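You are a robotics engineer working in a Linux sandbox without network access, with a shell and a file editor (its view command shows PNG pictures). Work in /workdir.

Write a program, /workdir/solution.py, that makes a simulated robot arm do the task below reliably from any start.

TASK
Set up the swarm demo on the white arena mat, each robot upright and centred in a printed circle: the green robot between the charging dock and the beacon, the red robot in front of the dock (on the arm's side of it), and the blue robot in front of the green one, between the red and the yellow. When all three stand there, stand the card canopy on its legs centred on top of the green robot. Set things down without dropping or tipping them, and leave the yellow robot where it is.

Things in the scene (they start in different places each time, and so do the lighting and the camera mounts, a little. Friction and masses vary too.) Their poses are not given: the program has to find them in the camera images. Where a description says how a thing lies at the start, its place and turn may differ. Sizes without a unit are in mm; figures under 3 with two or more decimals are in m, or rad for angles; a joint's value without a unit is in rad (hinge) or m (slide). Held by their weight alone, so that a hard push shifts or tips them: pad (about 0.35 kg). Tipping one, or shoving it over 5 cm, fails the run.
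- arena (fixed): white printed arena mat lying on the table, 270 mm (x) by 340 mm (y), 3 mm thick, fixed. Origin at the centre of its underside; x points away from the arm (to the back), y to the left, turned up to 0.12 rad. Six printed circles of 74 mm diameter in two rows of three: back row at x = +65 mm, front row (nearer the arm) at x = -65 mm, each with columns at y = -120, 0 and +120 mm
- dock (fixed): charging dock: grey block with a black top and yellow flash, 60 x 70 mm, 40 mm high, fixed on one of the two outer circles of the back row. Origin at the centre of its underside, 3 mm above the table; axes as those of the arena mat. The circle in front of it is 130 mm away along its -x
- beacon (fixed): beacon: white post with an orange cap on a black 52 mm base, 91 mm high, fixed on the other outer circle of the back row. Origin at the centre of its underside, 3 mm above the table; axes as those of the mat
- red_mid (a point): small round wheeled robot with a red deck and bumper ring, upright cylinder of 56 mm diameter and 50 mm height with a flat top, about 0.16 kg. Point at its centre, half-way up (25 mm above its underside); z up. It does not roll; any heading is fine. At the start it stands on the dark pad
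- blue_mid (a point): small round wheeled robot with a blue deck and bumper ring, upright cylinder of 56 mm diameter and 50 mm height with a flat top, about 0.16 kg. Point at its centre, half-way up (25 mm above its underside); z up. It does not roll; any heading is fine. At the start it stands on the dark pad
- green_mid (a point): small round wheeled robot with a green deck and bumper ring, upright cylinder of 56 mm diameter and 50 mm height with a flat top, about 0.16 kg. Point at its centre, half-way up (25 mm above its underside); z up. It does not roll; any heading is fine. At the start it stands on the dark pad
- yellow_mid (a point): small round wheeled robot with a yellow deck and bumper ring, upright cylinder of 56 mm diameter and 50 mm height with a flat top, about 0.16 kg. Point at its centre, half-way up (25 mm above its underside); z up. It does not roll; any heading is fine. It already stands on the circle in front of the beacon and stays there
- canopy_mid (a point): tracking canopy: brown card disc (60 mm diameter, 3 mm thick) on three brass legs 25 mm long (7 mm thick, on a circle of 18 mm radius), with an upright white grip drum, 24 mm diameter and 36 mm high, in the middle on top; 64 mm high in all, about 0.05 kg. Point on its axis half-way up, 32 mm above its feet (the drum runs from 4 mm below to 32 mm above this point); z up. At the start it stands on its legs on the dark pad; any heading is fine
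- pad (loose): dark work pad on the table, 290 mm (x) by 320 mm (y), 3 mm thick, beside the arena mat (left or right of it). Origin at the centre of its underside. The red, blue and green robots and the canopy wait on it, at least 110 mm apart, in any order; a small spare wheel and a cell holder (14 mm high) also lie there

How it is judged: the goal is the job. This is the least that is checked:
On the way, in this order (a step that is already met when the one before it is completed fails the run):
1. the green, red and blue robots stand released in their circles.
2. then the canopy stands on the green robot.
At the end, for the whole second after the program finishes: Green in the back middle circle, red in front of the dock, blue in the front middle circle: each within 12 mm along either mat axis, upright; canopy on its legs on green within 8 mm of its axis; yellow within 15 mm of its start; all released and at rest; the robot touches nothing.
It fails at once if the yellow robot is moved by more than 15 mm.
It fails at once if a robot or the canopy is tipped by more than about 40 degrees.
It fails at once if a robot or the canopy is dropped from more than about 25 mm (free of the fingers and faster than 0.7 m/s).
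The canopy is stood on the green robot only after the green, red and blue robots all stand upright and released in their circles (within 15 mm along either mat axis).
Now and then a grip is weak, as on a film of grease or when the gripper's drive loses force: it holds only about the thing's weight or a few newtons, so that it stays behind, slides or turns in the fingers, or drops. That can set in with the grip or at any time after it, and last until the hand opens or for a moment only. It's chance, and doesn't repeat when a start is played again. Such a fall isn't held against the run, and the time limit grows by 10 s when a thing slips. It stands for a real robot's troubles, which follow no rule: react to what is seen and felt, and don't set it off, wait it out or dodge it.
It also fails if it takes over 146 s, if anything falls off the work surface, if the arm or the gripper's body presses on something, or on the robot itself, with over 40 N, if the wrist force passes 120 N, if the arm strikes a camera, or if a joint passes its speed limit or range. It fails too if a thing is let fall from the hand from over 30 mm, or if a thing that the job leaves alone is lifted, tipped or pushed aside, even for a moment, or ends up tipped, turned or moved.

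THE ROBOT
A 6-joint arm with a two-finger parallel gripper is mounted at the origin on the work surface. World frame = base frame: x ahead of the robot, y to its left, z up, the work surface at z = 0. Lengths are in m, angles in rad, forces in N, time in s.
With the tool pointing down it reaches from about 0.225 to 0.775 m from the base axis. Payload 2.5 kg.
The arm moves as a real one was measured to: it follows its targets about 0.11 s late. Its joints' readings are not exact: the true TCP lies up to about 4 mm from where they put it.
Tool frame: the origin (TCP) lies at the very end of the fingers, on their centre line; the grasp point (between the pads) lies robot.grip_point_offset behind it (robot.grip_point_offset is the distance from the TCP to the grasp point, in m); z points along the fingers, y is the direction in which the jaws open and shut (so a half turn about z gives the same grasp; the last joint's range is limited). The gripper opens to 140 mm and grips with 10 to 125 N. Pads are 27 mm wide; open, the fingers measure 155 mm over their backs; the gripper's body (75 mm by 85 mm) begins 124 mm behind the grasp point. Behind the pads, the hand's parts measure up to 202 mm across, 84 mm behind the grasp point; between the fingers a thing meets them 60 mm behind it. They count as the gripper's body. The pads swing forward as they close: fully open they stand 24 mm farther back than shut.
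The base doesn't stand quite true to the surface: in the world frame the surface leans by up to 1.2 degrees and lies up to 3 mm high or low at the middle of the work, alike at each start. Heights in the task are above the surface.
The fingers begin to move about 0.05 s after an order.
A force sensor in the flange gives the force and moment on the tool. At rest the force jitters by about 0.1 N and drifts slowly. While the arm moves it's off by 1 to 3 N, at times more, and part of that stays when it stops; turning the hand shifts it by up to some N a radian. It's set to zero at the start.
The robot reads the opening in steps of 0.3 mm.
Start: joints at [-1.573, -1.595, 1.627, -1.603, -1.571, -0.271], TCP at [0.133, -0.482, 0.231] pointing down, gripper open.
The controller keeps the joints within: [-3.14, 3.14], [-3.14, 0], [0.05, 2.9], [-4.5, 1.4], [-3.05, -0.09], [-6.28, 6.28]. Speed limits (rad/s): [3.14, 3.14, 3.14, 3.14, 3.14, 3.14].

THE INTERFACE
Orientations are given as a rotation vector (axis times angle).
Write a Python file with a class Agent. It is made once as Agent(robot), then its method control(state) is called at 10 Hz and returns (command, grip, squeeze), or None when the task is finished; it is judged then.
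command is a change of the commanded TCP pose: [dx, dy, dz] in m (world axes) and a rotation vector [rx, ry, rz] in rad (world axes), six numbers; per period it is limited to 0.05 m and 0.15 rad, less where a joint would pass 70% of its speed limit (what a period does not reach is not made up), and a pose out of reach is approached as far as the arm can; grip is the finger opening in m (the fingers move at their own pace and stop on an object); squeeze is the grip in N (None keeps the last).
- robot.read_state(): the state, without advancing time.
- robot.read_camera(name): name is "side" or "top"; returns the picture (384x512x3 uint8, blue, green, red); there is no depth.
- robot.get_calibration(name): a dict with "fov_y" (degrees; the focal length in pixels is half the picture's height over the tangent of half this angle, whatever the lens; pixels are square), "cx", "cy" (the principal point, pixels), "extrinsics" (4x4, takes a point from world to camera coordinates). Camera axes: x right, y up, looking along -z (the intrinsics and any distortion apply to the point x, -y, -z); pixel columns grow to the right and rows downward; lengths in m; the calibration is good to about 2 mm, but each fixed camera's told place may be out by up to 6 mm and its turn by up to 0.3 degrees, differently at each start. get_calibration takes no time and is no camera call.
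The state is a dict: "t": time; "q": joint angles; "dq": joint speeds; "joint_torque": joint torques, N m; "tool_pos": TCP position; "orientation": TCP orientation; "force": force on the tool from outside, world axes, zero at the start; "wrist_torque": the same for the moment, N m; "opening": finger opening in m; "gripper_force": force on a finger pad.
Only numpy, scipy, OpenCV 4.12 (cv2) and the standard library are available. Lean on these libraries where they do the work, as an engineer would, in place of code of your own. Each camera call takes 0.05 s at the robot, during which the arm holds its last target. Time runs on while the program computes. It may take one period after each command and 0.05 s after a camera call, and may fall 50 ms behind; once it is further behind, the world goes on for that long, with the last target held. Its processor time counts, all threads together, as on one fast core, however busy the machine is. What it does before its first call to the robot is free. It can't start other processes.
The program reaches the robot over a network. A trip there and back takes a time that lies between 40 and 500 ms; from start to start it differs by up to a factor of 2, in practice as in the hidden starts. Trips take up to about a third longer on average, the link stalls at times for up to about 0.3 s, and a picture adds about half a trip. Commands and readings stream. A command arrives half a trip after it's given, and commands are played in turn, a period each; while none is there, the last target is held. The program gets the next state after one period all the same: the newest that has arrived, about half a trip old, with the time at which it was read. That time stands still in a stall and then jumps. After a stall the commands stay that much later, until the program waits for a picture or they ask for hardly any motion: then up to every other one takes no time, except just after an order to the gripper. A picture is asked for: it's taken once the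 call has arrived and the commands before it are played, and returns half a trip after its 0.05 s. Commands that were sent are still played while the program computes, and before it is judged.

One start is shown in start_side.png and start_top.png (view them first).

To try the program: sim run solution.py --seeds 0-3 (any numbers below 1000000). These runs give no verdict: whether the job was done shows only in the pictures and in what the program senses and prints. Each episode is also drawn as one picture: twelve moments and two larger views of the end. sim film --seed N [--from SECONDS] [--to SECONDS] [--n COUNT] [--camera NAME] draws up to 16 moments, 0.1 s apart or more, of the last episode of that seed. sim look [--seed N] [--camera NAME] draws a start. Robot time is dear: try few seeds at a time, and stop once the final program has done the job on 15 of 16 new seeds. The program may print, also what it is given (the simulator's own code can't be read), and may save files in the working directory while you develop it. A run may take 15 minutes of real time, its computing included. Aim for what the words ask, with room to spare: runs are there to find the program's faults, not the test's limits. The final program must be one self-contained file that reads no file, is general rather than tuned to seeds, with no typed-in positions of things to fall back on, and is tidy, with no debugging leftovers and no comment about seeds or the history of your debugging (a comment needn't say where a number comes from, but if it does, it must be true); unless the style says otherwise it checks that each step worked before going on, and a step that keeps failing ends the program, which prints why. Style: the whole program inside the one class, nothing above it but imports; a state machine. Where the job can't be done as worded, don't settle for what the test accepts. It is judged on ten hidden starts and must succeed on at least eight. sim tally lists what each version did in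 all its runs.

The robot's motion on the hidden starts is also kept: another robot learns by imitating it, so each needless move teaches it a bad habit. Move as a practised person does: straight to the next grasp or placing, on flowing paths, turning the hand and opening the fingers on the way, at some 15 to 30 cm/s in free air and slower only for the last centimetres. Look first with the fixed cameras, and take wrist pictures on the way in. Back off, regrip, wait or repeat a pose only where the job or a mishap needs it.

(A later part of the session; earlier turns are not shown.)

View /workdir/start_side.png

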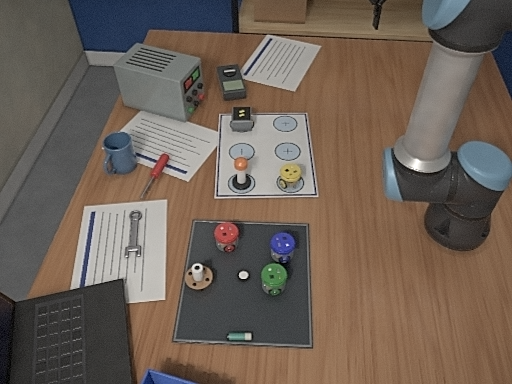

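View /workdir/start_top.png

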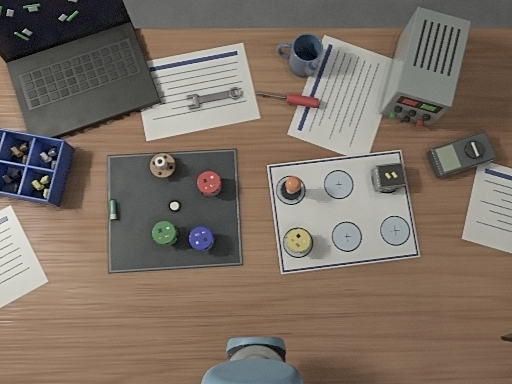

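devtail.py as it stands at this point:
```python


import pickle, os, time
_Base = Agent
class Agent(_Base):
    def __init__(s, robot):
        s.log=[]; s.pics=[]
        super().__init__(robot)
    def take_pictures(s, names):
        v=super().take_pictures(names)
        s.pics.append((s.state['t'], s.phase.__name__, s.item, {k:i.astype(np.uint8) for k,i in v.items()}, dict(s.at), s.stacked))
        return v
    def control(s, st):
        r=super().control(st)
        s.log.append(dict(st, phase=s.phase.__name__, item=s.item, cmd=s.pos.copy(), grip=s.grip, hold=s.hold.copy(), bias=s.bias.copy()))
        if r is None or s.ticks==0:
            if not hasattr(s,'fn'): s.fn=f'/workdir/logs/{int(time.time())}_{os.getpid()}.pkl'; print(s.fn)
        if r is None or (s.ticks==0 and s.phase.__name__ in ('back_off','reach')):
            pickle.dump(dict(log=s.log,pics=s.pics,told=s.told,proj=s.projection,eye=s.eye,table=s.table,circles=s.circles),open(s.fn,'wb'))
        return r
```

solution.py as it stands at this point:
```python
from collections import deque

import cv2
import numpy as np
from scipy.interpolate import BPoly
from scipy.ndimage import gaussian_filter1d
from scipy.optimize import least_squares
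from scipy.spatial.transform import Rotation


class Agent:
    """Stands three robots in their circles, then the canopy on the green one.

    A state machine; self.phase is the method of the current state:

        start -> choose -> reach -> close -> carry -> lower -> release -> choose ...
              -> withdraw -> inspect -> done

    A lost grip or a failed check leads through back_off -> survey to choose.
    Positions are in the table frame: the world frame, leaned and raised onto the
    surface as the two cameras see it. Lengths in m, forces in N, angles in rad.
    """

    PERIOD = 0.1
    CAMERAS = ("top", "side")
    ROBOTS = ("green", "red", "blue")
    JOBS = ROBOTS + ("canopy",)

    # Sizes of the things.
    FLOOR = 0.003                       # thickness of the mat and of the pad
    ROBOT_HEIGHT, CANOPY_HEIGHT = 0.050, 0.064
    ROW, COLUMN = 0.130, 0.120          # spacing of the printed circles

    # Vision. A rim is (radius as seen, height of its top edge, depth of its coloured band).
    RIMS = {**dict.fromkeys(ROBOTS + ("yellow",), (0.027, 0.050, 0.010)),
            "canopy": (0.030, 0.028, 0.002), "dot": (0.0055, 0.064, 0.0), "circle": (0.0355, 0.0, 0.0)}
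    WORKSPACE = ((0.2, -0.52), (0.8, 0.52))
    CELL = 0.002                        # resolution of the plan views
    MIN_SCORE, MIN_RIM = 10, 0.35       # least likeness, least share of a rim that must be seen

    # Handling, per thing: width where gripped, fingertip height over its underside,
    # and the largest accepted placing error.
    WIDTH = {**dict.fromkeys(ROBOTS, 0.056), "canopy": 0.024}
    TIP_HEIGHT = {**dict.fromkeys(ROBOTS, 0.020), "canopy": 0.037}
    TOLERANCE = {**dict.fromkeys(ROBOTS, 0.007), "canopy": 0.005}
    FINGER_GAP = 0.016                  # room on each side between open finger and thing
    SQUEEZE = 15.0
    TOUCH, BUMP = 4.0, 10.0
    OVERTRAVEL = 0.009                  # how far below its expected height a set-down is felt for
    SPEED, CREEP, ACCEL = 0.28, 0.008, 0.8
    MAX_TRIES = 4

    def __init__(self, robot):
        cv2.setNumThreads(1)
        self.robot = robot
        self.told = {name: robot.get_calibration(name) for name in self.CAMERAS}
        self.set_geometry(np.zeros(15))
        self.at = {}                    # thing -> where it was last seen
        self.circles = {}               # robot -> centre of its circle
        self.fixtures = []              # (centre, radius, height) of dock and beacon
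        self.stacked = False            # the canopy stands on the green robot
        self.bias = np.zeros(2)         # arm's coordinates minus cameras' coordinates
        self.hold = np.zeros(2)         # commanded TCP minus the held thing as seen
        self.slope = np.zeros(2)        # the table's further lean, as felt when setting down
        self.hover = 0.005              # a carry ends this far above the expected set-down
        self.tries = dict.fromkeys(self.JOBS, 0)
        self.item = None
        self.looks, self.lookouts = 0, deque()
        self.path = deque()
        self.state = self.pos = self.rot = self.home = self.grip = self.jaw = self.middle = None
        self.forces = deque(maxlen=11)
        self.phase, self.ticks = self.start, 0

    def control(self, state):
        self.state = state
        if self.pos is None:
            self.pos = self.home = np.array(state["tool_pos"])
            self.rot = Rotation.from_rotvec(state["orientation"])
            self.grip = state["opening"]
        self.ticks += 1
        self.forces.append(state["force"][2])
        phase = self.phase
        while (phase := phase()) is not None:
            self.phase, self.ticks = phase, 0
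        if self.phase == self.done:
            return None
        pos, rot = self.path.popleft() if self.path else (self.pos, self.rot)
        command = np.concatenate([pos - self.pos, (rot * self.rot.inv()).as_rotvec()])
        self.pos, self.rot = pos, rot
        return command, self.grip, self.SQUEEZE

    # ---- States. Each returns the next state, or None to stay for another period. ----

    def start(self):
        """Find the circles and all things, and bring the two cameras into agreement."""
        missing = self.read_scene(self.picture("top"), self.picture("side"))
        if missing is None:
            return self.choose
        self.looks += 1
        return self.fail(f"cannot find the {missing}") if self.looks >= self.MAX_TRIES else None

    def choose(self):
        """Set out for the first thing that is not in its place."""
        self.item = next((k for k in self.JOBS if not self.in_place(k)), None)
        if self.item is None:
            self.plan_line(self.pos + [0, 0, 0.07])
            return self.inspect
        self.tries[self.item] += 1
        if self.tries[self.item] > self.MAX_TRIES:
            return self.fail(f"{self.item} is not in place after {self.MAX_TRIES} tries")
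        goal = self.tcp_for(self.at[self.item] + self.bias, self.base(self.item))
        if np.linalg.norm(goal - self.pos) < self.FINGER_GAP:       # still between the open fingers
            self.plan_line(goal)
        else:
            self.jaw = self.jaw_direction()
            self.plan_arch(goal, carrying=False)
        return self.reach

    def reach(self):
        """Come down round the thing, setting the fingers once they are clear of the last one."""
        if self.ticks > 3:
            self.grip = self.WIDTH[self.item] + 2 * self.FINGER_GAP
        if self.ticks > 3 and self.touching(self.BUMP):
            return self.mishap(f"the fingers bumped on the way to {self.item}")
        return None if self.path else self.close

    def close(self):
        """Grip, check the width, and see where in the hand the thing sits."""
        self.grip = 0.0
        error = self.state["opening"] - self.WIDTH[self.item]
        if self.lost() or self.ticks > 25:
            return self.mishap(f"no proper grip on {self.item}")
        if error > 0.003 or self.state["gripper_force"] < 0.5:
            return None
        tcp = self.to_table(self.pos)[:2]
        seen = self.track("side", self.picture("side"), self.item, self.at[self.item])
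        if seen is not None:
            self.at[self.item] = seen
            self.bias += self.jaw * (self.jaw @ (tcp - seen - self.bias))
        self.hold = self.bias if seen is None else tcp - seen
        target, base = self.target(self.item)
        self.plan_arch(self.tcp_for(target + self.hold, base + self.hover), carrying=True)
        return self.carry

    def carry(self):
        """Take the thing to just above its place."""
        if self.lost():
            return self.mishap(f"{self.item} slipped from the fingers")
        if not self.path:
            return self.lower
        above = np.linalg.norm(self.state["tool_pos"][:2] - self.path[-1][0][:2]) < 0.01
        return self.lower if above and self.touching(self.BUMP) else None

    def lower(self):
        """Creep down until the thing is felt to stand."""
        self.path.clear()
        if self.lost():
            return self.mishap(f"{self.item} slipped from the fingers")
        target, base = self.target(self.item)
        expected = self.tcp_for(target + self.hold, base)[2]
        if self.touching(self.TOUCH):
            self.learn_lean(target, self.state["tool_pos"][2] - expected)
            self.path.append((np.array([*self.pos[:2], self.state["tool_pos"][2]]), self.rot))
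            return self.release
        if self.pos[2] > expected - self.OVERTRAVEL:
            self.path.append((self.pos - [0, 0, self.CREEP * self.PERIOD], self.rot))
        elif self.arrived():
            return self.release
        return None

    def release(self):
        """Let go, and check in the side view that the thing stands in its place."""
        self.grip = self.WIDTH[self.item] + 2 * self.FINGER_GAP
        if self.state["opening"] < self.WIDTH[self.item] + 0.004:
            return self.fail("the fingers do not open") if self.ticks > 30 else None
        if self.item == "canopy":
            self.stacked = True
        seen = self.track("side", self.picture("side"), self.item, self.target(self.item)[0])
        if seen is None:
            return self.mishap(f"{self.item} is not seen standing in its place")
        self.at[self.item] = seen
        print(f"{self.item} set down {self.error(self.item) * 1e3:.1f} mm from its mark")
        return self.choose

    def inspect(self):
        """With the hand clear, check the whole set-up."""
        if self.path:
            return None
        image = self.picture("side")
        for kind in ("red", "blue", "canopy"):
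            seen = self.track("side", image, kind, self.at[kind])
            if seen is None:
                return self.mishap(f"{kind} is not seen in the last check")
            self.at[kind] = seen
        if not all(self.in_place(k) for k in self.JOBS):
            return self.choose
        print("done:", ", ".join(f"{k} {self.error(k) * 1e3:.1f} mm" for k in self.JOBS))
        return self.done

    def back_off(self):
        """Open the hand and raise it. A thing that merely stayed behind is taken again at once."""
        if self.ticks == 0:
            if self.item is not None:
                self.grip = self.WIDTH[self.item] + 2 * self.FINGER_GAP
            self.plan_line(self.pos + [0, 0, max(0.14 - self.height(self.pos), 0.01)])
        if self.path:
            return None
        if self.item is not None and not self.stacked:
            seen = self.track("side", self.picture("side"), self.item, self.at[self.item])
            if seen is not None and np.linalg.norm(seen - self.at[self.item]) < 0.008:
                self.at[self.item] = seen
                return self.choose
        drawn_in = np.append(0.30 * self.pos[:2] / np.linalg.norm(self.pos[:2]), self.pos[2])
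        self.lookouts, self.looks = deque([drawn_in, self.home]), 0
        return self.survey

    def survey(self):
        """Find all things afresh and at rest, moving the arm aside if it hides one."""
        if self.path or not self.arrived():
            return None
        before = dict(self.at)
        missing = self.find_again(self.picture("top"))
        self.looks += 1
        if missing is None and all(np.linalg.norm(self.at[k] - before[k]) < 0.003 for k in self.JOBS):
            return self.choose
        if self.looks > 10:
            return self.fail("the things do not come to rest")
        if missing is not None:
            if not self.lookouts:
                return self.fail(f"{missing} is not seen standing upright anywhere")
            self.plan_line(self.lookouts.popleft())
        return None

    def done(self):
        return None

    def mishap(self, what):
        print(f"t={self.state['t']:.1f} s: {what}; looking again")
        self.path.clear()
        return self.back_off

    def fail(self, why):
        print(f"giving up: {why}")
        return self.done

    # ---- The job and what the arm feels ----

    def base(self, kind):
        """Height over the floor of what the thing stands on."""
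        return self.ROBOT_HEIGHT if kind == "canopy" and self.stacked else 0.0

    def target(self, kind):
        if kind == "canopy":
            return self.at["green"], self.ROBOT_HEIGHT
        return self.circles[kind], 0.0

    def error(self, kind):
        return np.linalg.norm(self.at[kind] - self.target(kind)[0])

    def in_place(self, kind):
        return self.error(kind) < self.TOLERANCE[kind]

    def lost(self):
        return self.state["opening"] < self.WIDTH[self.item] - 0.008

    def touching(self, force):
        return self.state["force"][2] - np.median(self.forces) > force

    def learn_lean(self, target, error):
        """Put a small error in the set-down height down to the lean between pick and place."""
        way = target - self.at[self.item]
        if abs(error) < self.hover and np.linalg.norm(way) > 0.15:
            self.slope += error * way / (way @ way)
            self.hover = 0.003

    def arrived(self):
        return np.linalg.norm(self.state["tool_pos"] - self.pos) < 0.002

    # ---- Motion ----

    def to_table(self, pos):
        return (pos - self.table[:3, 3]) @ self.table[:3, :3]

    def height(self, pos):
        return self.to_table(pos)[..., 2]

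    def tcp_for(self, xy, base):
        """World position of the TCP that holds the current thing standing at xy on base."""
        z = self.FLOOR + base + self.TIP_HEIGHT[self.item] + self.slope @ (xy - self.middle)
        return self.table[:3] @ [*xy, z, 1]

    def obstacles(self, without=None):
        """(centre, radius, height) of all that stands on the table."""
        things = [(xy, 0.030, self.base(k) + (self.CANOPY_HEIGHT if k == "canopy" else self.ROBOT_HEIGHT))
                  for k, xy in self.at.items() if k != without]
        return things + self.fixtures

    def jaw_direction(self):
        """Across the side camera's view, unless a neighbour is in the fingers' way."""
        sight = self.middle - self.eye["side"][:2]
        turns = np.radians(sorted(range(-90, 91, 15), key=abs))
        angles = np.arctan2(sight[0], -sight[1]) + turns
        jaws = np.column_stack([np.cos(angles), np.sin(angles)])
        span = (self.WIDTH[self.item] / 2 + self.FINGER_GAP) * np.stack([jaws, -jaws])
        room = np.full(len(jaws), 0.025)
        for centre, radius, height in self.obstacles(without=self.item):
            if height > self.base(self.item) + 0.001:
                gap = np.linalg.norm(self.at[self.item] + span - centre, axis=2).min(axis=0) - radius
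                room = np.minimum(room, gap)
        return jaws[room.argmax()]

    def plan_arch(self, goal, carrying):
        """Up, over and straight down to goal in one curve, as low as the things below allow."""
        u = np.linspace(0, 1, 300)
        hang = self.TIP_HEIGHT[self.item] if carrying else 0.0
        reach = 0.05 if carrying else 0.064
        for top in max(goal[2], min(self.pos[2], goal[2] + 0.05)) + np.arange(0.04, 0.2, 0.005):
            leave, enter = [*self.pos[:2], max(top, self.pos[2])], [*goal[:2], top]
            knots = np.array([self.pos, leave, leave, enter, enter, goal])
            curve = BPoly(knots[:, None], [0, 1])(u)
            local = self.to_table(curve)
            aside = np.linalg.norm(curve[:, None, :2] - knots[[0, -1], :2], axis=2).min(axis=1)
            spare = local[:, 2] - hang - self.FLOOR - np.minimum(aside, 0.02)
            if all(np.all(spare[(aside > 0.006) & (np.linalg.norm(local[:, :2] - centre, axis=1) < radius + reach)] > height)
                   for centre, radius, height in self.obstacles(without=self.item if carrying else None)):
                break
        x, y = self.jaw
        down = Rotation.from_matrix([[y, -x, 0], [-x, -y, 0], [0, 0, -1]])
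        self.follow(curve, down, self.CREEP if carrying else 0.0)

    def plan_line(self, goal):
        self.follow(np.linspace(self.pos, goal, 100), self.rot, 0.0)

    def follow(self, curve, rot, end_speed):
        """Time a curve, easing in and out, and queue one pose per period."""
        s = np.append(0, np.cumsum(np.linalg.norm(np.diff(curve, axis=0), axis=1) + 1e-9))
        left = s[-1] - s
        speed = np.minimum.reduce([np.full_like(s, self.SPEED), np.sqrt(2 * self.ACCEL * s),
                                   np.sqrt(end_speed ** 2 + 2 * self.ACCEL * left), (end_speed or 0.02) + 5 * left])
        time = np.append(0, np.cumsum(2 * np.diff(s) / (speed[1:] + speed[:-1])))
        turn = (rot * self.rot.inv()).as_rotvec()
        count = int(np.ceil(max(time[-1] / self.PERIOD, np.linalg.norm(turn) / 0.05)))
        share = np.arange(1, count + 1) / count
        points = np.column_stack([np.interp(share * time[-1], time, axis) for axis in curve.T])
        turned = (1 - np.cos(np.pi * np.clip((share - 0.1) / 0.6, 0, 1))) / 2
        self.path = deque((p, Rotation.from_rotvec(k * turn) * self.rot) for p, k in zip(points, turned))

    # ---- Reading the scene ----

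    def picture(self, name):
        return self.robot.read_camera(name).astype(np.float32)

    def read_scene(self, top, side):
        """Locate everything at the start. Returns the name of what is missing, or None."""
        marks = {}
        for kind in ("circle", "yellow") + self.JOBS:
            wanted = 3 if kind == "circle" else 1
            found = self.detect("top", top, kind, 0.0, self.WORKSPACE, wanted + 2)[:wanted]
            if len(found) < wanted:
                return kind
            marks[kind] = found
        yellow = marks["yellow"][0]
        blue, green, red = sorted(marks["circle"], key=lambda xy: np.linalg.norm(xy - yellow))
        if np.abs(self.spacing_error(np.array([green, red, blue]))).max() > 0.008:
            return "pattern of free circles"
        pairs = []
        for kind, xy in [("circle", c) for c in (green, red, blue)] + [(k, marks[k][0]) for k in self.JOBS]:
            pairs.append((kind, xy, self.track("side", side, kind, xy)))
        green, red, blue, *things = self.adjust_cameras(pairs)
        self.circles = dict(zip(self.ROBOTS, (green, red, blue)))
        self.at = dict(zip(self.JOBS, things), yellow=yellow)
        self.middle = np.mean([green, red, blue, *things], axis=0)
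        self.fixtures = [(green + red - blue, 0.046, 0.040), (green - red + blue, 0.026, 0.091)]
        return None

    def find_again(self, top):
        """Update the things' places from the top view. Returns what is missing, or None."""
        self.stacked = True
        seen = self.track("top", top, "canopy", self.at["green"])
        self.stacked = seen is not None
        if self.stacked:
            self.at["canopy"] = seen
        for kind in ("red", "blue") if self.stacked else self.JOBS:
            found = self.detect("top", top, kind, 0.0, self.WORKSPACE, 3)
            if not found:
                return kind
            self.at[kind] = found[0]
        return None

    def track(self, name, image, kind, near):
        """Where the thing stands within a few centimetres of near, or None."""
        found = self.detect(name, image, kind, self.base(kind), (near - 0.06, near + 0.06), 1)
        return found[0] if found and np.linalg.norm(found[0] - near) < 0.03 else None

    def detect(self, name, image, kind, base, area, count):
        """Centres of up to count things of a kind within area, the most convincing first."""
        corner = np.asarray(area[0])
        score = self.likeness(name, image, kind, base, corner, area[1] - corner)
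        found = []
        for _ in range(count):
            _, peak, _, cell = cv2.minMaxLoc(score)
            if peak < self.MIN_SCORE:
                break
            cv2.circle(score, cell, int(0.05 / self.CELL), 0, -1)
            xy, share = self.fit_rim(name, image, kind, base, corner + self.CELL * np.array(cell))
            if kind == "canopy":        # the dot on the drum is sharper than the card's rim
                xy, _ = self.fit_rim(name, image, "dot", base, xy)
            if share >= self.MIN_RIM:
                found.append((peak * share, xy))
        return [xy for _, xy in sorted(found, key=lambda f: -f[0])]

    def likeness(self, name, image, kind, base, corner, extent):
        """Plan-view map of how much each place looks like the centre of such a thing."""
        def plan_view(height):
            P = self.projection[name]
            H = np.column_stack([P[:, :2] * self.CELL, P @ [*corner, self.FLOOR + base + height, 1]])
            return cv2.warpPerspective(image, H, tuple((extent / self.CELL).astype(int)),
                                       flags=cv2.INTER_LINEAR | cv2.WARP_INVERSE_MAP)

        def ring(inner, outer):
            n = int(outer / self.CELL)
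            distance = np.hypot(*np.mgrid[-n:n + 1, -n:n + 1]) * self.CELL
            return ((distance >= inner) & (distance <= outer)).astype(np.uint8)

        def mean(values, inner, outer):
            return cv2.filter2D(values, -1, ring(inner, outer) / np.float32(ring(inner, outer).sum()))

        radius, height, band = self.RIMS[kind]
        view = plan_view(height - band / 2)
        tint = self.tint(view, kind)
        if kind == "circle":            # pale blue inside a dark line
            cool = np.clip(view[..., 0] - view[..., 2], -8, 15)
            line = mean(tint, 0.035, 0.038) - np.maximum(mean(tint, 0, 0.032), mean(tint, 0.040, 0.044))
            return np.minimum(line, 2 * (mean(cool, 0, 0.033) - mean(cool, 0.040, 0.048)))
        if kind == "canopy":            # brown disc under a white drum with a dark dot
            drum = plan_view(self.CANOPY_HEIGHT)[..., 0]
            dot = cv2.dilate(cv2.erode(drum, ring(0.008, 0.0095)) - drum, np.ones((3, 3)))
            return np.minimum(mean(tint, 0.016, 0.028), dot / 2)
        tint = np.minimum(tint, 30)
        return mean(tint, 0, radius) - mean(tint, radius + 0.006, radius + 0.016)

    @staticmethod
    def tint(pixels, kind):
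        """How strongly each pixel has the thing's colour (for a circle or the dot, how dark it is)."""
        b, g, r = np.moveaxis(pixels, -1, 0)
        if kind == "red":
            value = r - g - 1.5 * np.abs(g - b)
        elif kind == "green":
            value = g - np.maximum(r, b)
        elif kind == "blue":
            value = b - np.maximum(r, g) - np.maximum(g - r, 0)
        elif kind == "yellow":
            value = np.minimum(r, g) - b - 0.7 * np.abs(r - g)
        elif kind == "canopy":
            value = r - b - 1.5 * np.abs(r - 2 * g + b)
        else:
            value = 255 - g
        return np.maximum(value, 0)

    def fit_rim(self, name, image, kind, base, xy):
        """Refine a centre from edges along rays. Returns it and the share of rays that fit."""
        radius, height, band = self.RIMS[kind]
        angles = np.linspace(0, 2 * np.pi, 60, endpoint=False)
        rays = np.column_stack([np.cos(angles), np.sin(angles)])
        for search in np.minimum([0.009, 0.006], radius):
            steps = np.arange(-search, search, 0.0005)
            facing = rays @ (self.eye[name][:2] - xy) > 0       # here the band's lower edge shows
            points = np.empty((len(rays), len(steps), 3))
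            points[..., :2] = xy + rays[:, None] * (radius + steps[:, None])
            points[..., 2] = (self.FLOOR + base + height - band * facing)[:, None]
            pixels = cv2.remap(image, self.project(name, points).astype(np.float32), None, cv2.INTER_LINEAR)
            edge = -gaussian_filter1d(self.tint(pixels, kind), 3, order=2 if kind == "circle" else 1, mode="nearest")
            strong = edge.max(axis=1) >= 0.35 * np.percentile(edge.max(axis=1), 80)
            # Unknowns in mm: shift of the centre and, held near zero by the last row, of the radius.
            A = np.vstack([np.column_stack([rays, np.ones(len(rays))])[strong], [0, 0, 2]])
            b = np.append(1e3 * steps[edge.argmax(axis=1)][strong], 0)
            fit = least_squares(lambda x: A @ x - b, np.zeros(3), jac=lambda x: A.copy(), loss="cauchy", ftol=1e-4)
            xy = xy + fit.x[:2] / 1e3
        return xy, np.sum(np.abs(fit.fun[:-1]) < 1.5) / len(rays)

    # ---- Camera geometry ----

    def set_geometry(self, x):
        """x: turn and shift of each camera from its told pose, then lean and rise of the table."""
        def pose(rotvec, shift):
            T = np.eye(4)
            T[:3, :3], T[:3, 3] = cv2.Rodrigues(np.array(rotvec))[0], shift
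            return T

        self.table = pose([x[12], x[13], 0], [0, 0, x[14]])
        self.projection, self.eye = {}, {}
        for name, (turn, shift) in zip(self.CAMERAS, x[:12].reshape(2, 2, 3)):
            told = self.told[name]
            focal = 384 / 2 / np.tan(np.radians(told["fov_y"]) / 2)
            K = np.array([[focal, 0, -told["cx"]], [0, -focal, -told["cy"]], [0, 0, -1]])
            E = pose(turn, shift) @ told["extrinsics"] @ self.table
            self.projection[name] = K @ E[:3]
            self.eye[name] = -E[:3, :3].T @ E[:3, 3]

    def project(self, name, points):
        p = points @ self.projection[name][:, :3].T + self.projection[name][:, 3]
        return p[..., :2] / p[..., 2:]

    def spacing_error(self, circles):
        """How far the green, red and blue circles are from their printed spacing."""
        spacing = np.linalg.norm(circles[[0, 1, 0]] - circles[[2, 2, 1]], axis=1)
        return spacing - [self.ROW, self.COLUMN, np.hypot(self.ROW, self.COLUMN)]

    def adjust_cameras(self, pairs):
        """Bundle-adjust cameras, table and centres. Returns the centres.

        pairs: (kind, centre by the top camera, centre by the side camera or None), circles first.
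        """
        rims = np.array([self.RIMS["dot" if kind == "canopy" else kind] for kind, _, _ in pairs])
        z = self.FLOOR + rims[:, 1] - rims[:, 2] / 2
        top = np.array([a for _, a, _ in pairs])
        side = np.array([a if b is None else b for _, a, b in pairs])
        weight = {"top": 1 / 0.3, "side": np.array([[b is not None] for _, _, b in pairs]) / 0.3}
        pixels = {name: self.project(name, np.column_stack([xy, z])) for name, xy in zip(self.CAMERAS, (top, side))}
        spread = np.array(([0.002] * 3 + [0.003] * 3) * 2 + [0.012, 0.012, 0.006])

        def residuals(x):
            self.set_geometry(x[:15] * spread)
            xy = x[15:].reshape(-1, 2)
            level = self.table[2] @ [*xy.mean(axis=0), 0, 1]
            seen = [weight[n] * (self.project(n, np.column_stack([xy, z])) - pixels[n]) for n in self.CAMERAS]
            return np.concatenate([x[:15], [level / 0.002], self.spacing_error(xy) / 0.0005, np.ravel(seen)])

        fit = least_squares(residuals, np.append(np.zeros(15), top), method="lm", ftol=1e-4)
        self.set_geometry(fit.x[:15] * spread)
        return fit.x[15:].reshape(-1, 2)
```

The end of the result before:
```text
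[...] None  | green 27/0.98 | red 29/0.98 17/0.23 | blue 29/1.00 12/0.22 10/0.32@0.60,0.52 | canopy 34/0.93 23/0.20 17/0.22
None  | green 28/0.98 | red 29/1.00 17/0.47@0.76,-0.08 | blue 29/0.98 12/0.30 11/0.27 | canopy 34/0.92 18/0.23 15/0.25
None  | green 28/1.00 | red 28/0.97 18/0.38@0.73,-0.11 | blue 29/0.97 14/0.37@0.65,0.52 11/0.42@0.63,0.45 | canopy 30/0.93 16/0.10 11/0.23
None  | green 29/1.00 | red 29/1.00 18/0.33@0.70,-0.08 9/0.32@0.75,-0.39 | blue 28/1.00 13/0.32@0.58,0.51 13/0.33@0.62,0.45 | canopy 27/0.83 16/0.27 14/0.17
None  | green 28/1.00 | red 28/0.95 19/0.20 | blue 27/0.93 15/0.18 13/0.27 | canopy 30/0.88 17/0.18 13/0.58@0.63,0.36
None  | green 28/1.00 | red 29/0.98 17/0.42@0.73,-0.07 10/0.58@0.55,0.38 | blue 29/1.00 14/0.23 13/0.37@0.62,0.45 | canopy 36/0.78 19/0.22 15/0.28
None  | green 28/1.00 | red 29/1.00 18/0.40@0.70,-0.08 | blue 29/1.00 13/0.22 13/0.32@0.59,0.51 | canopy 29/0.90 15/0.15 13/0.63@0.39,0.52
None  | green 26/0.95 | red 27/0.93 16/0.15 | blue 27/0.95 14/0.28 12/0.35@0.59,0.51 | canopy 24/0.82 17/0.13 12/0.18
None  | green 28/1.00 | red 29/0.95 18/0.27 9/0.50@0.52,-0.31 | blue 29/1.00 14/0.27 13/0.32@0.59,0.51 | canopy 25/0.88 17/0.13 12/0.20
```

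```bash
cd /workdir; python3 - <<'E'
s=open('solution.py').read()
def rep(a,b):
    global s
    assert s.count(a)==1,a
    s=s.replace(a,b)
import re
s=re.sub(r"    MIN_SCORE, MIN_RIM = .*\n","    SURE, LIKELY = 11, 6                # least score to accept a thing anywhere, and where it is expected\n",s)
rep('def detect(self, name, image, kind, base, area, count):','def detect(self, name, image, kind, base, area, count, least):')
rep('if peak < self.MIN_SCORE:','if peak < least:')
rep('if share >= self.MIN_RIM:','if peak * share >= least:')
rep('self.WORKSPACE, wanted + 2)','self.WORKSPACE, wanted + 2, self.SURE)')
rep('self.WORKSPACE, 3)','self.WORKSPACE, 3, self.SURE)')
rep('near + 0.06), 1)','near + 0.06), 1, self.LIKELY)')
rep('if self.path or not self.arrived():','if self.path:')
rep('''        elif self.arrived():
''','''        elif self.state["tool_pos"][2] - self.pos[2] < 0.002 or self.ticks > 40:
''')
rep('''
    def arrived(self):
        return np.linalg.norm(self.state["tool_pos"] - self.pos) < 0.002
''','')
rep('self.ticks > 25','self.ticks > 15')
rep('self.state["gripper_force"] < 0.5:','self.state["gripper_force"] < self.SQUEEZE / 3:')
rep("Grip, check the width, and see","Grip, check width and force, and see")
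open('solution.py','w').write(s)
t=open('devtail.py').read()
i=t.index('    def take_pictures'); j=t.index('    def control')
t=t[:i]+'''    def picture(s, name):
        v=super().picture(name)
        s.pics.append((s.state['t'], s.phase.__name__, s.item, {name:v.astype(np.uint8)}, dict(s.at), s.stacked))
        return v
'''+t[j:]
open('devtail.py','w').write(t)
E
cat > fault.py <<'E'

_B2=Agent
class Agent(_B2):
    fin=False; fake=0
    def plan_arch(s, goal, carrying):
        if carrying and s.tries[s.item]==1:
            f=FAULT.get(s.item)
            if f and f[0] in('off','drop'): goal=goal+np.array(f[1]); 
        super().plan_arch(goal,carrying)
    def control(s, st):
        f=FAULT.get(s.item) if s.item and s.tries[s.item]==1 else None
        if s.fin:
            if s.path:
                p,_=s.path.popleft(); c=np.r_[p-s.pos,0,0,0]; s.pos=p; return c,s.grip,15
            top=s.picture('top'); 
            for k in('red','blue','canopy'): print('TOP',k,((s.track('top',top,k,s.at[k])-s.circles.get(k,s.circles['green']))*1e3).round(1))
            print('green side',((s.at['green']-s.circles['green'])*1e3).round(1))
            return None
        if f and f[0]=='drop' and s.phase==s.lower:
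            s.fake+=1
            if s.fake<5: return np.zeros(6),(0.08 if s.fake>2 else 0.0),15
            s.fake=0; st=dict(st,opening=0.0)
        r=super().control(st)
        if f and f[0]=='stay' and s.phase==s.carry and s.ticks<5: r=(r[0],s.WIDTH[s.item]+0.006,15)
        if r is None:
            s.fin=True; s.plan_line(s.home); return np.zeros(6),s.grip,15
        return r
E
(cat solution.py devtail.py; echo "FAULT={'red':('stay',),'blue':('off',(0.004,0.009,0)),'canopy':('off',(0.007,0,0))}"; cat fault.py) > f1.py
(cat solution.py devtail.py; echo "FAULT={'green':('drop',(-0.06,0.0,0.006)),'canopy':('drop',(-0.062,0.06,-0.045))}"; cat fault.py) > f2.py
mkdir -p old; mv logs/* old; sim run f1.py --seeds 20; sim run f2.py --seeds 21
```

```text
seed 20: ran (39.99 s, 0.12 s of it while the program computed)
  peaks (forces smoothed over 0.04 s; joint_speed as a share of its limit): {'wrist_N': 32.84, 'joint_speed': 0.29}
  printed:
    /workdir/logs/1799216659_13663.pkl
    green set down 0.7 mm from its mark
    t=11.5 s: red slipped from the fingers; looking again
    red set down 1.6 mm from its mark
    blue set down 10.8 mm from its mark
    blue set down 0.3 mm from its mark
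    canopy set down 8.1 mm from its mark
    canopy set down 0.4 mm from its mark
    done: green 0.7 mm, red 1.7 mm, blue 0.5 mm, canopy 0.5 mm
    TOP red [ 0.9 -1. ]
    TOP blue [ 0.6 -2. ]
    TOP canopy [1.5 0.5]
    green side [0.6 0.3]
seed 20 drawn, picture: /workdir/pics/film_23_20.png
1 run
seed 21: ran (51.84 s, 0.1 s of it while the program computed)
  peaks (forces smoothed over 0.04 s; joint_speed as a share of its limit): {'wrist_N': 29.9, 'joint_speed': 0.25}
  printed:
    /workdir/logs/1799216796_15050.pkl
    t=7.1 s: green slipped from the fingers; looking again
    green set down 0.5 mm from its mark
    red set down 1.3 mm from its mark
    blue set down 1.6 mm from its mark
    t=37.2 s: canopy slipped from the fingers; looking again
    canopy set down 0.4 mm from its mark
    done: green 2.1 mm, red 1.3 mm, blue 1.7 mm, canopy 0.4 mm
    TOP red [-0.6 -1.2]
    TOP blue [-0.3 -0.4]
    TOP canopy [ 0.5 -2.5]
    green side [-0.1 -2.1]
seed 21 drawn, picture: /workdir/pics/film_24_21.png
1 run
```

View /workdir/pics/film_24_21.png

```bash
cd /workdir; sed -n 1,345p solution.py
```

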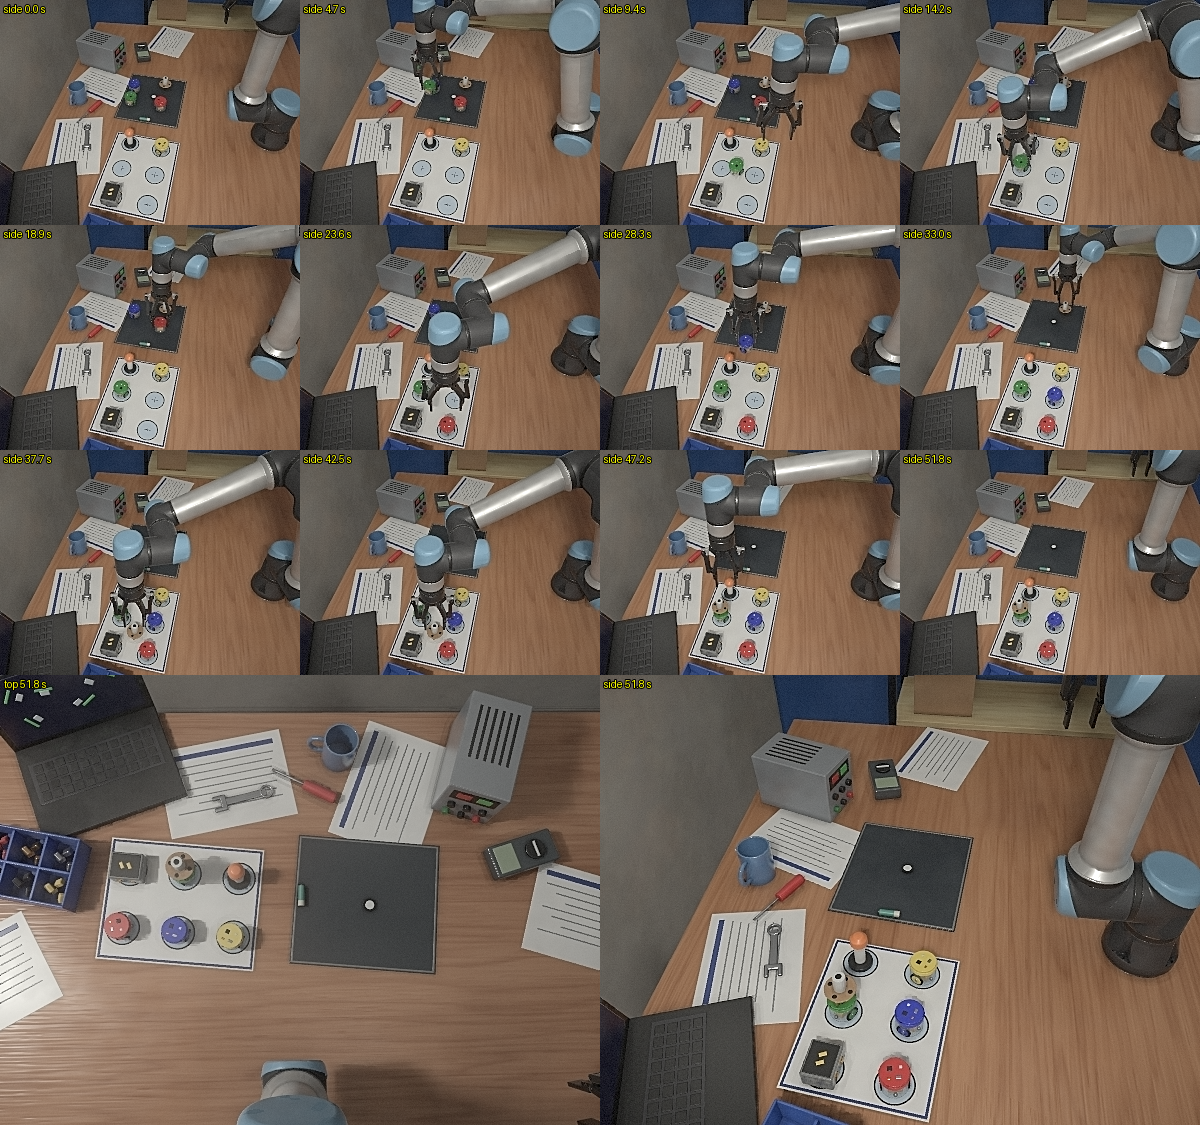

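```text
from collections import deque

import cv2
import numpy as np
from scipy.interpolate import BPoly
from scipy.ndimage import gaussian_filter1d
from scipy.optimize import least_squares
from scipy.spatial.transform import Rotation


class Agent:
    """Stands three robots in their circles, then the canopy on the green one.

    A state machine; self.phase is the method of the current state:

        start -> choose -> reach -> close -> carry -> lower -> release -> choose ...
              -> withdraw -> inspect -> done

    A lost grip or a failed check leads through back_off -> survey to choose.
    Positions are in the table frame: the world frame, leaned and raised onto the
    surface as the two cameras see it. Lengths in m, forces in N, angles in rad.
    """

    PERIOD = 0.1
    CAMERAS = ("top", "side")
    ROBOTS = ("green", "red", "blue")
    JOBS = ROBOTS + ("canopy",)

    # Sizes of the things.
    FLOOR = 0.003                       # thickness of the mat and of the pad
    ROBOT_HEIGHT, CANOPY_HEIGHT = 0.050, 0.064
    ROW, COLUMN = 0.130, 0.120          # spacing of the printed circles

    # Vision. A rim is (radius as seen, height of its top edge, depth of its coloured band).
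    RIMS = {**dict.fromkeys(ROBOTS + ("yellow",), (0.027, 0.050, 0.010)),
            "canopy": (0.030, 0.028, 0.002), "dot": (0.0055, 0.064, 0.0), "circle": (0.0355, 0.0, 0.0)}
    WORKSPACE = ((0.2, -0.52), (0.8, 0.52))
    CELL = 0.002                        # resolution of the plan views
    SURE, LIKELY = 11, 6                # least score to accept a thing anywhere, and where it is expected

    # Handling, per thing: width where gripped, fingertip height over its underside,
    # and the largest accepted placing error.
    WIDTH = {**dict.fromkeys(ROBOTS, 0.056), "canopy": 0.024}
    TIP_HEIGHT = {**dict.fromkeys(ROBOTS, 0.020), "canopy": 0.037}
    TOLERANCE = {**dict.fromkeys(ROBOTS, 0.007), "canopy": 0.005}
    FINGER_GAP = 0.016                  # room on each side between open finger and thing
    SQUEEZE = 15.0
    TOUCH, BUMP = 4.0, 10.0
    OVERTRAVEL = 0.009                  # how far below its expected height a set-down is felt for
    SPEED, CREEP, ACCEL = 0.28, 0.008, 0.8
    MAX_TRIES = 4

    def __init__(self, robot):
        cv2.setNumThreads(1)
        self.robot = robot
        self.told = {name: robot.get_calibration(name) for name in self.CAMERAS}
        self.set_geometry(np.zeros(15))
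        self.at = {}                    # thing -> where it was last seen
        self.circles = {}               # robot -> centre of its circle
        self.fixtures = []              # (centre, radius, height) of dock and beacon
        self.stacked = False            # the canopy stands on the green robot
        self.bias = np.zeros(2)         # arm's coordinates minus cameras' coordinates
        self.hold = np.zeros(2)         # commanded TCP minus the held thing as seen
        self.slope = np.zeros(2)        # the table's further lean, as felt when setting down
        self.hover = 0.005              # a carry ends this far above the expected set-down
        self.tries = dict.fromkeys(self.JOBS, 0)
        self.item = None
        self.looks, self.lookouts = 0, deque()
        self.path = deque()
        self.state = self.pos = self.rot = self.home = self.grip = self.jaw = self.middle = None
        self.forces = deque(maxlen=11)
        self.phase, self.ticks = self.start, 0

    def control(self, state):
        self.state = state
        if self.pos is None:
            self.pos = self.home = np.array(state["tool_pos"])
            self.rot = Rotation.from_rotvec(state["orientation"])
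            self.grip = state["opening"]
        self.ticks += 1
        self.forces.append(state["force"][2])
        phase = self.phase
        while (phase := phase()) is not None:
            self.phase, self.ticks = phase, 0
        if self.phase == self.done:
            return None
        pos, rot = self.path.popleft() if self.path else (self.pos, self.rot)
        command = np.concatenate([pos - self.pos, (rot * self.rot.inv()).as_rotvec()])
        self.pos, self.rot = pos, rot
        return command, self.grip, self.SQUEEZE

    # ---- States. Each returns the next state, or None to stay for another period. ----

    def start(self):
        """Find the circles and all things, and bring the two cameras into agreement."""
        missing = self.read_scene(self.picture("top"), self.picture("side"))
        if missing is None:
            return self.choose
        self.looks += 1
        return self.fail(f"cannot find the {missing}") if self.looks >= self.MAX_TRIES else None

    def choose(self):
        """Set out for the first thing that is not in its place."""
        self.item = next((k for k in self.JOBS if not self.in_place(k)), None)
        if self.item is None:
            self.plan_line(self.pos + [0, 0, 0.07])
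            return self.inspect
        self.tries[self.item] += 1
        if self.tries[self.item] > self.MAX_TRIES:
            return self.fail(f"{self.item} is not in place after {self.MAX_TRIES} tries")
        goal = self.tcp_for(self.at[self.item] + self.bias, self.base(self.item))
        if np.linalg.norm(goal - self.pos) < self.FINGER_GAP:       # still between the open fingers
            self.plan_line(goal)
        else:
            self.jaw = self.jaw_direction()
            self.plan_arch(goal, carrying=False)
        return self.reach

    def reach(self):
        """Come down round the thing, setting the fingers once they are clear of the last one."""
        if self.ticks > 3:
            self.grip = self.WIDTH[self.item] + 2 * self.FINGER_GAP
        if self.ticks > 3 and self.touching(self.BUMP):
            return self.mishap(f"the fingers bumped on the way to {self.item}")
        return None if self.path else self.close

    def close(self):
        """Grip, check width and force, and see where in the hand the thing sits."""
        self.grip = 0.0
        error = self.state["opening"] - self.WIDTH[self.item]
        if self.lost() or self.ticks > 15:
            return self.mishap(f"no proper grip on {self.item}")
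        if error > 0.003 or self.state["gripper_force"] < self.SQUEEZE / 3:
            return None
        tcp = self.to_table(self.pos)[:2]
        seen = self.track("side", self.picture("side"), self.item, self.at[self.item])
        if seen is not None:
            self.at[self.item] = seen
            self.bias += self.jaw * (self.jaw @ (tcp - seen - self.bias))
        self.hold = self.bias if seen is None else tcp - seen
        target, base = self.target(self.item)
        self.plan_arch(self.tcp_for(target + self.hold, base + self.hover), carrying=True)
        return self.carry

    def carry(self):
        """Take the thing to just above its place."""
        if self.lost():
            return self.mishap(f"{self.item} slipped from the fingers")
        if not self.path:
            return self.lower
        above = np.linalg.norm(self.state["tool_pos"][:2] - self.path[-1][0][:2]) < 0.01
        return self.lower if above and self.touching(self.BUMP) else None

    def lower(self):
        """Creep down until the thing is felt to stand."""
        self.path.clear()
        if self.lost():
            return self.mishap(f"{self.item} slipped from the fingers")
        target, base = self.target(self.item)
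        expected = self.tcp_for(target + self.hold, base)[2]
        if self.touching(self.TOUCH):
            self.learn_lean(target, self.state["tool_pos"][2] - expected)
            self.path.append((np.array([*self.pos[:2], self.state["tool_pos"][2]]), self.rot))
            return self.release
        if self.pos[2] > expected - self.OVERTRAVEL:
            self.path.append((self.pos - [0, 0, self.CREEP * self.PERIOD], self.rot))
        elif self.state["tool_pos"][2] - self.pos[2] < 0.002 or self.ticks > 40:
            return self.release
        return None

    def release(self):
        """Let go, and check in the side view that the thing stands in its place."""
        self.grip = self.WIDTH[self.item] + 2 * self.FINGER_GAP
        if self.state["opening"] < self.WIDTH[self.item] + 0.004:
            return self.fail("the fingers do not open") if self.ticks > 30 else None
        if self.item == "canopy":
            self.stacked = True
        seen = self.track("side", self.picture("side"), self.item, self.target(self.item)[0])
        if seen is None:
            return self.mishap(f"{self.item} is not seen standing in its place")
        self.at[self.item] = seen
        print(f"{self.item} set down {self.error(self.item) * 1e3:.1f} mm from its mark")
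        return self.choose

    def inspect(self):
        """With the hand clear, check the whole set-up."""
        if self.path:
            return None
        image = self.picture("side")
        for kind in ("red", "blue", "canopy"):
            seen = self.track("side", image, kind, self.at[kind])
            if seen is None:
                return self.mishap(f"{kind} is not seen in the last check")
            self.at[kind] = seen
        if not all(self.in_place(k) for k in self.JOBS):
            return self.choose
        print("done:", ", ".join(f"{k} {self.error(k) * 1e3:.1f} mm" for k in self.JOBS))
        return self.done

    def back_off(self):
        """Open the hand and raise it. A thing that merely stayed behind is taken again at once."""
        if self.ticks == 0:
            if self.item is not None:
                self.grip = self.WIDTH[self.item] + 2 * self.FINGER_GAP
            self.plan_line(self.pos + [0, 0, max(0.14 - self.height(self.pos), 0.01)])
        if self.path:
            return None
        if self.item is not None and not self.stacked:
            seen = self.track("side", self.picture("side"), self.item, self.at[self.item])
            if seen is not None and np.linalg.norm(seen - self.at[self.item]) < 0.008:
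                self.at[self.item] = seen
                return self.choose
        drawn_in = np.append(0.30 * self.pos[:2] / np.linalg.norm(self.pos[:2]), self.pos[2])
        self.lookouts, self.looks = deque([drawn_in, self.home]), 0
        return self.survey

    def survey(self):
        """Find all things afresh and at rest, moving the arm aside if it hides one."""
        if self.path:
            return None
        before = dict(self.at)
        missing = self.find_again(self.picture("top"))
        self.looks += 1
        if missing is None and all(np.linalg.norm(self.at[k] - before[k]) < 0.003 for k in self.JOBS):
            return self.choose
        if self.looks > 10:
            return self.fail("the things do not come to rest")
        if missing is not None:
            if not self.lookouts:
                return self.fail(f"{missing} is not seen standing upright anywhere")
            self.plan_line(self.lookouts.popleft())
        return None

    def done(self):
        return None

    def mishap(self, what):
        print(f"t={self.state['t']:.1f} s: {what}; looking again")
        self.path.clear()
        return self.back_off

    def fail(self, why):
        print(f"giving up: {why}")
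        return self.done

    # ---- The job and what the arm feels ----

    def base(self, kind):
        """Height over the floor of what the thing stands on."""
        return self.ROBOT_HEIGHT if kind == "canopy" and self.stacked else 0.0

    def target(self, kind):
        if kind == "canopy":
            return self.at["green"], self.ROBOT_HEIGHT
        return self.circles[kind], 0.0

    def error(self, kind):
        return np.linalg.norm(self.at[kind] - self.target(kind)[0])

    def in_place(self, kind):
        return self.error(kind) < self.TOLERANCE[kind]

    def lost(self):
        return self.state["opening"] < self.WIDTH[self.item] - 0.008

    def touching(self, force):
        return self.state["force"][2] - np.median(self.forces) > force

    def learn_lean(self, target, error):
        """Put a small error in the set-down height down to the lean between pick and place."""
        way = target - self.at[self.item]
        if abs(error) < self.hover and np.linalg.norm(way) > 0.15:
            self.slope += error * way / (way @ way)
            self.hover = 0.003

    # ---- Motion ----

    def to_table(self, pos):
        return (pos - self.table[:3, 3]) @ self.table[:3, :3]

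    def height(self, pos):
        return self.to_table(pos)[..., 2]

    def tcp_for(self, xy, base):
        """World position of the TCP that holds the current thing standing at xy on base."""
        z = self.FLOOR + base + self.TIP_HEIGHT[self.item] + self.slope @ (xy - self.middle)
        return self.table[:3] @ [*xy, z, 1]

    def obstacles(self, without=None):
        """(centre, radius, height) of all that stands on the table."""
        things = [(xy, 0.030, self.base(k) + (self.CANOPY_HEIGHT if k == "canopy" else self.ROBOT_HEIGHT))
                  for k, xy in self.at.items() if k != without]
        return things + self.fixtures

    def jaw_direction(self):
        """Across the side camera's view, unless a neighbour is in the fingers' way."""
        sight = self.middle - self.eye["side"][:2]
        turns = np.radians(sorted(range(-90, 91, 15), key=abs))
        angles = np.arctan2(sight[0], -sight[1]) + turns
        jaws = np.column_stack([np.cos(angles), np.sin(angles)])
        span = (self.WIDTH[self.item] / 2 + self.FINGER_GAP) * np.stack([jaws, -jaws])
        room = np.full(len(jaws), 0.025)
        for centre, radius, height in self.obstacles(without=self.item):
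            if height > self.base(self.item) + 0.001:
                gap = np.linalg.norm(self.at[self.item] + span - centre, axis=2).min(axis=0) - radius
                room = np.minimum(room, gap)
        return jaws[room.argmax()]

    def plan_arch(self, goal, carrying):
        """Up, over and straight down to goal in one curve, as low as the things below allow."""
        u = np.linspace(0, 1, 300)
        hang = self.TIP_HEIGHT[self.item] if carrying else 0.0
        reach = 0.05 if carrying else 0.064
        for top in max(goal[2], min(self.pos[2], goal[2] + 0.05)) + np.arange(0.04, 0.2, 0.005):
            leave, enter = [*self.pos[:2], max(top, self.pos[2])], [*goal[:2], top]
            knots = np.array([self.pos, leave, leave, enter, enter, goal])
            curve = BPoly(knots[:, None], [0, 1])(u)
            local = self.to_table(curve)
            aside = np.linalg.norm(curve[:, None, :2] - knots[[0, -1], :2], axis=2).min(axis=1)
            spare = local[:, 2] - hang - self.FLOOR - np.minimum(aside, 0.02)
            if all(np.all(spare[(aside > 0.006) & (np.linalg.norm(local[:, :2] - centre, axis=1) < radius + reach)] > height)
                   for centre, radius, height in self.obstacles(without=self.item if carrying else None)):
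                break
        x, y = self.jaw
        down = Rotation.from_matrix([[y, -x, 0], [-x, -y, 0], [0, 0, -1]])
        self.follow(curve, down, self.CREEP if carrying else 0.0)

    def plan_line(self, goal):
        self.follow(np.linspace(self.pos, goal, 100), self.rot, 0.0)

    def follow(self, curve, rot, end_speed):
        """Time a curve, easing in and out, and queue one pose per period."""
        s = np.append(0, np.cumsum(np.linalg.norm(np.diff(curve, axis=0), axis=1) + 1e-9))
        left = s[-1] - s
        speed = np.minimum.reduce([np.full_like(s, self.SPEED), np.sqrt(2 * self.ACCEL * s),
                                   np.sqrt(end_speed ** 2 + 2 * self.ACCEL * left), (end_speed or 0.02) + 5 * left])
        time = np.append(0, np.cumsum(2 * np.diff(s) / (speed[1:] + speed[:-1])))
        turn = (rot * self.rot.inv()).as_rotvec()
        count = int(np.ceil(max(time[-1] / self.PERIOD, np.linalg.norm(turn) / 0.05)))
        share = np.arange(1, count + 1) / count
        points = np.column_stack([np.interp(share * time[-1], time, axis) for axis in curve.T])
        turned = (1 - np.cos(np.pi * np.clip((share - 0.1) / 0.6, 0, 1))) / 2
        self.path = deque((p, Rotation.from_rotvec(k * turn) * self.rot) for p, k in zip(points, turned))

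    # ---- Reading the scene ----
```

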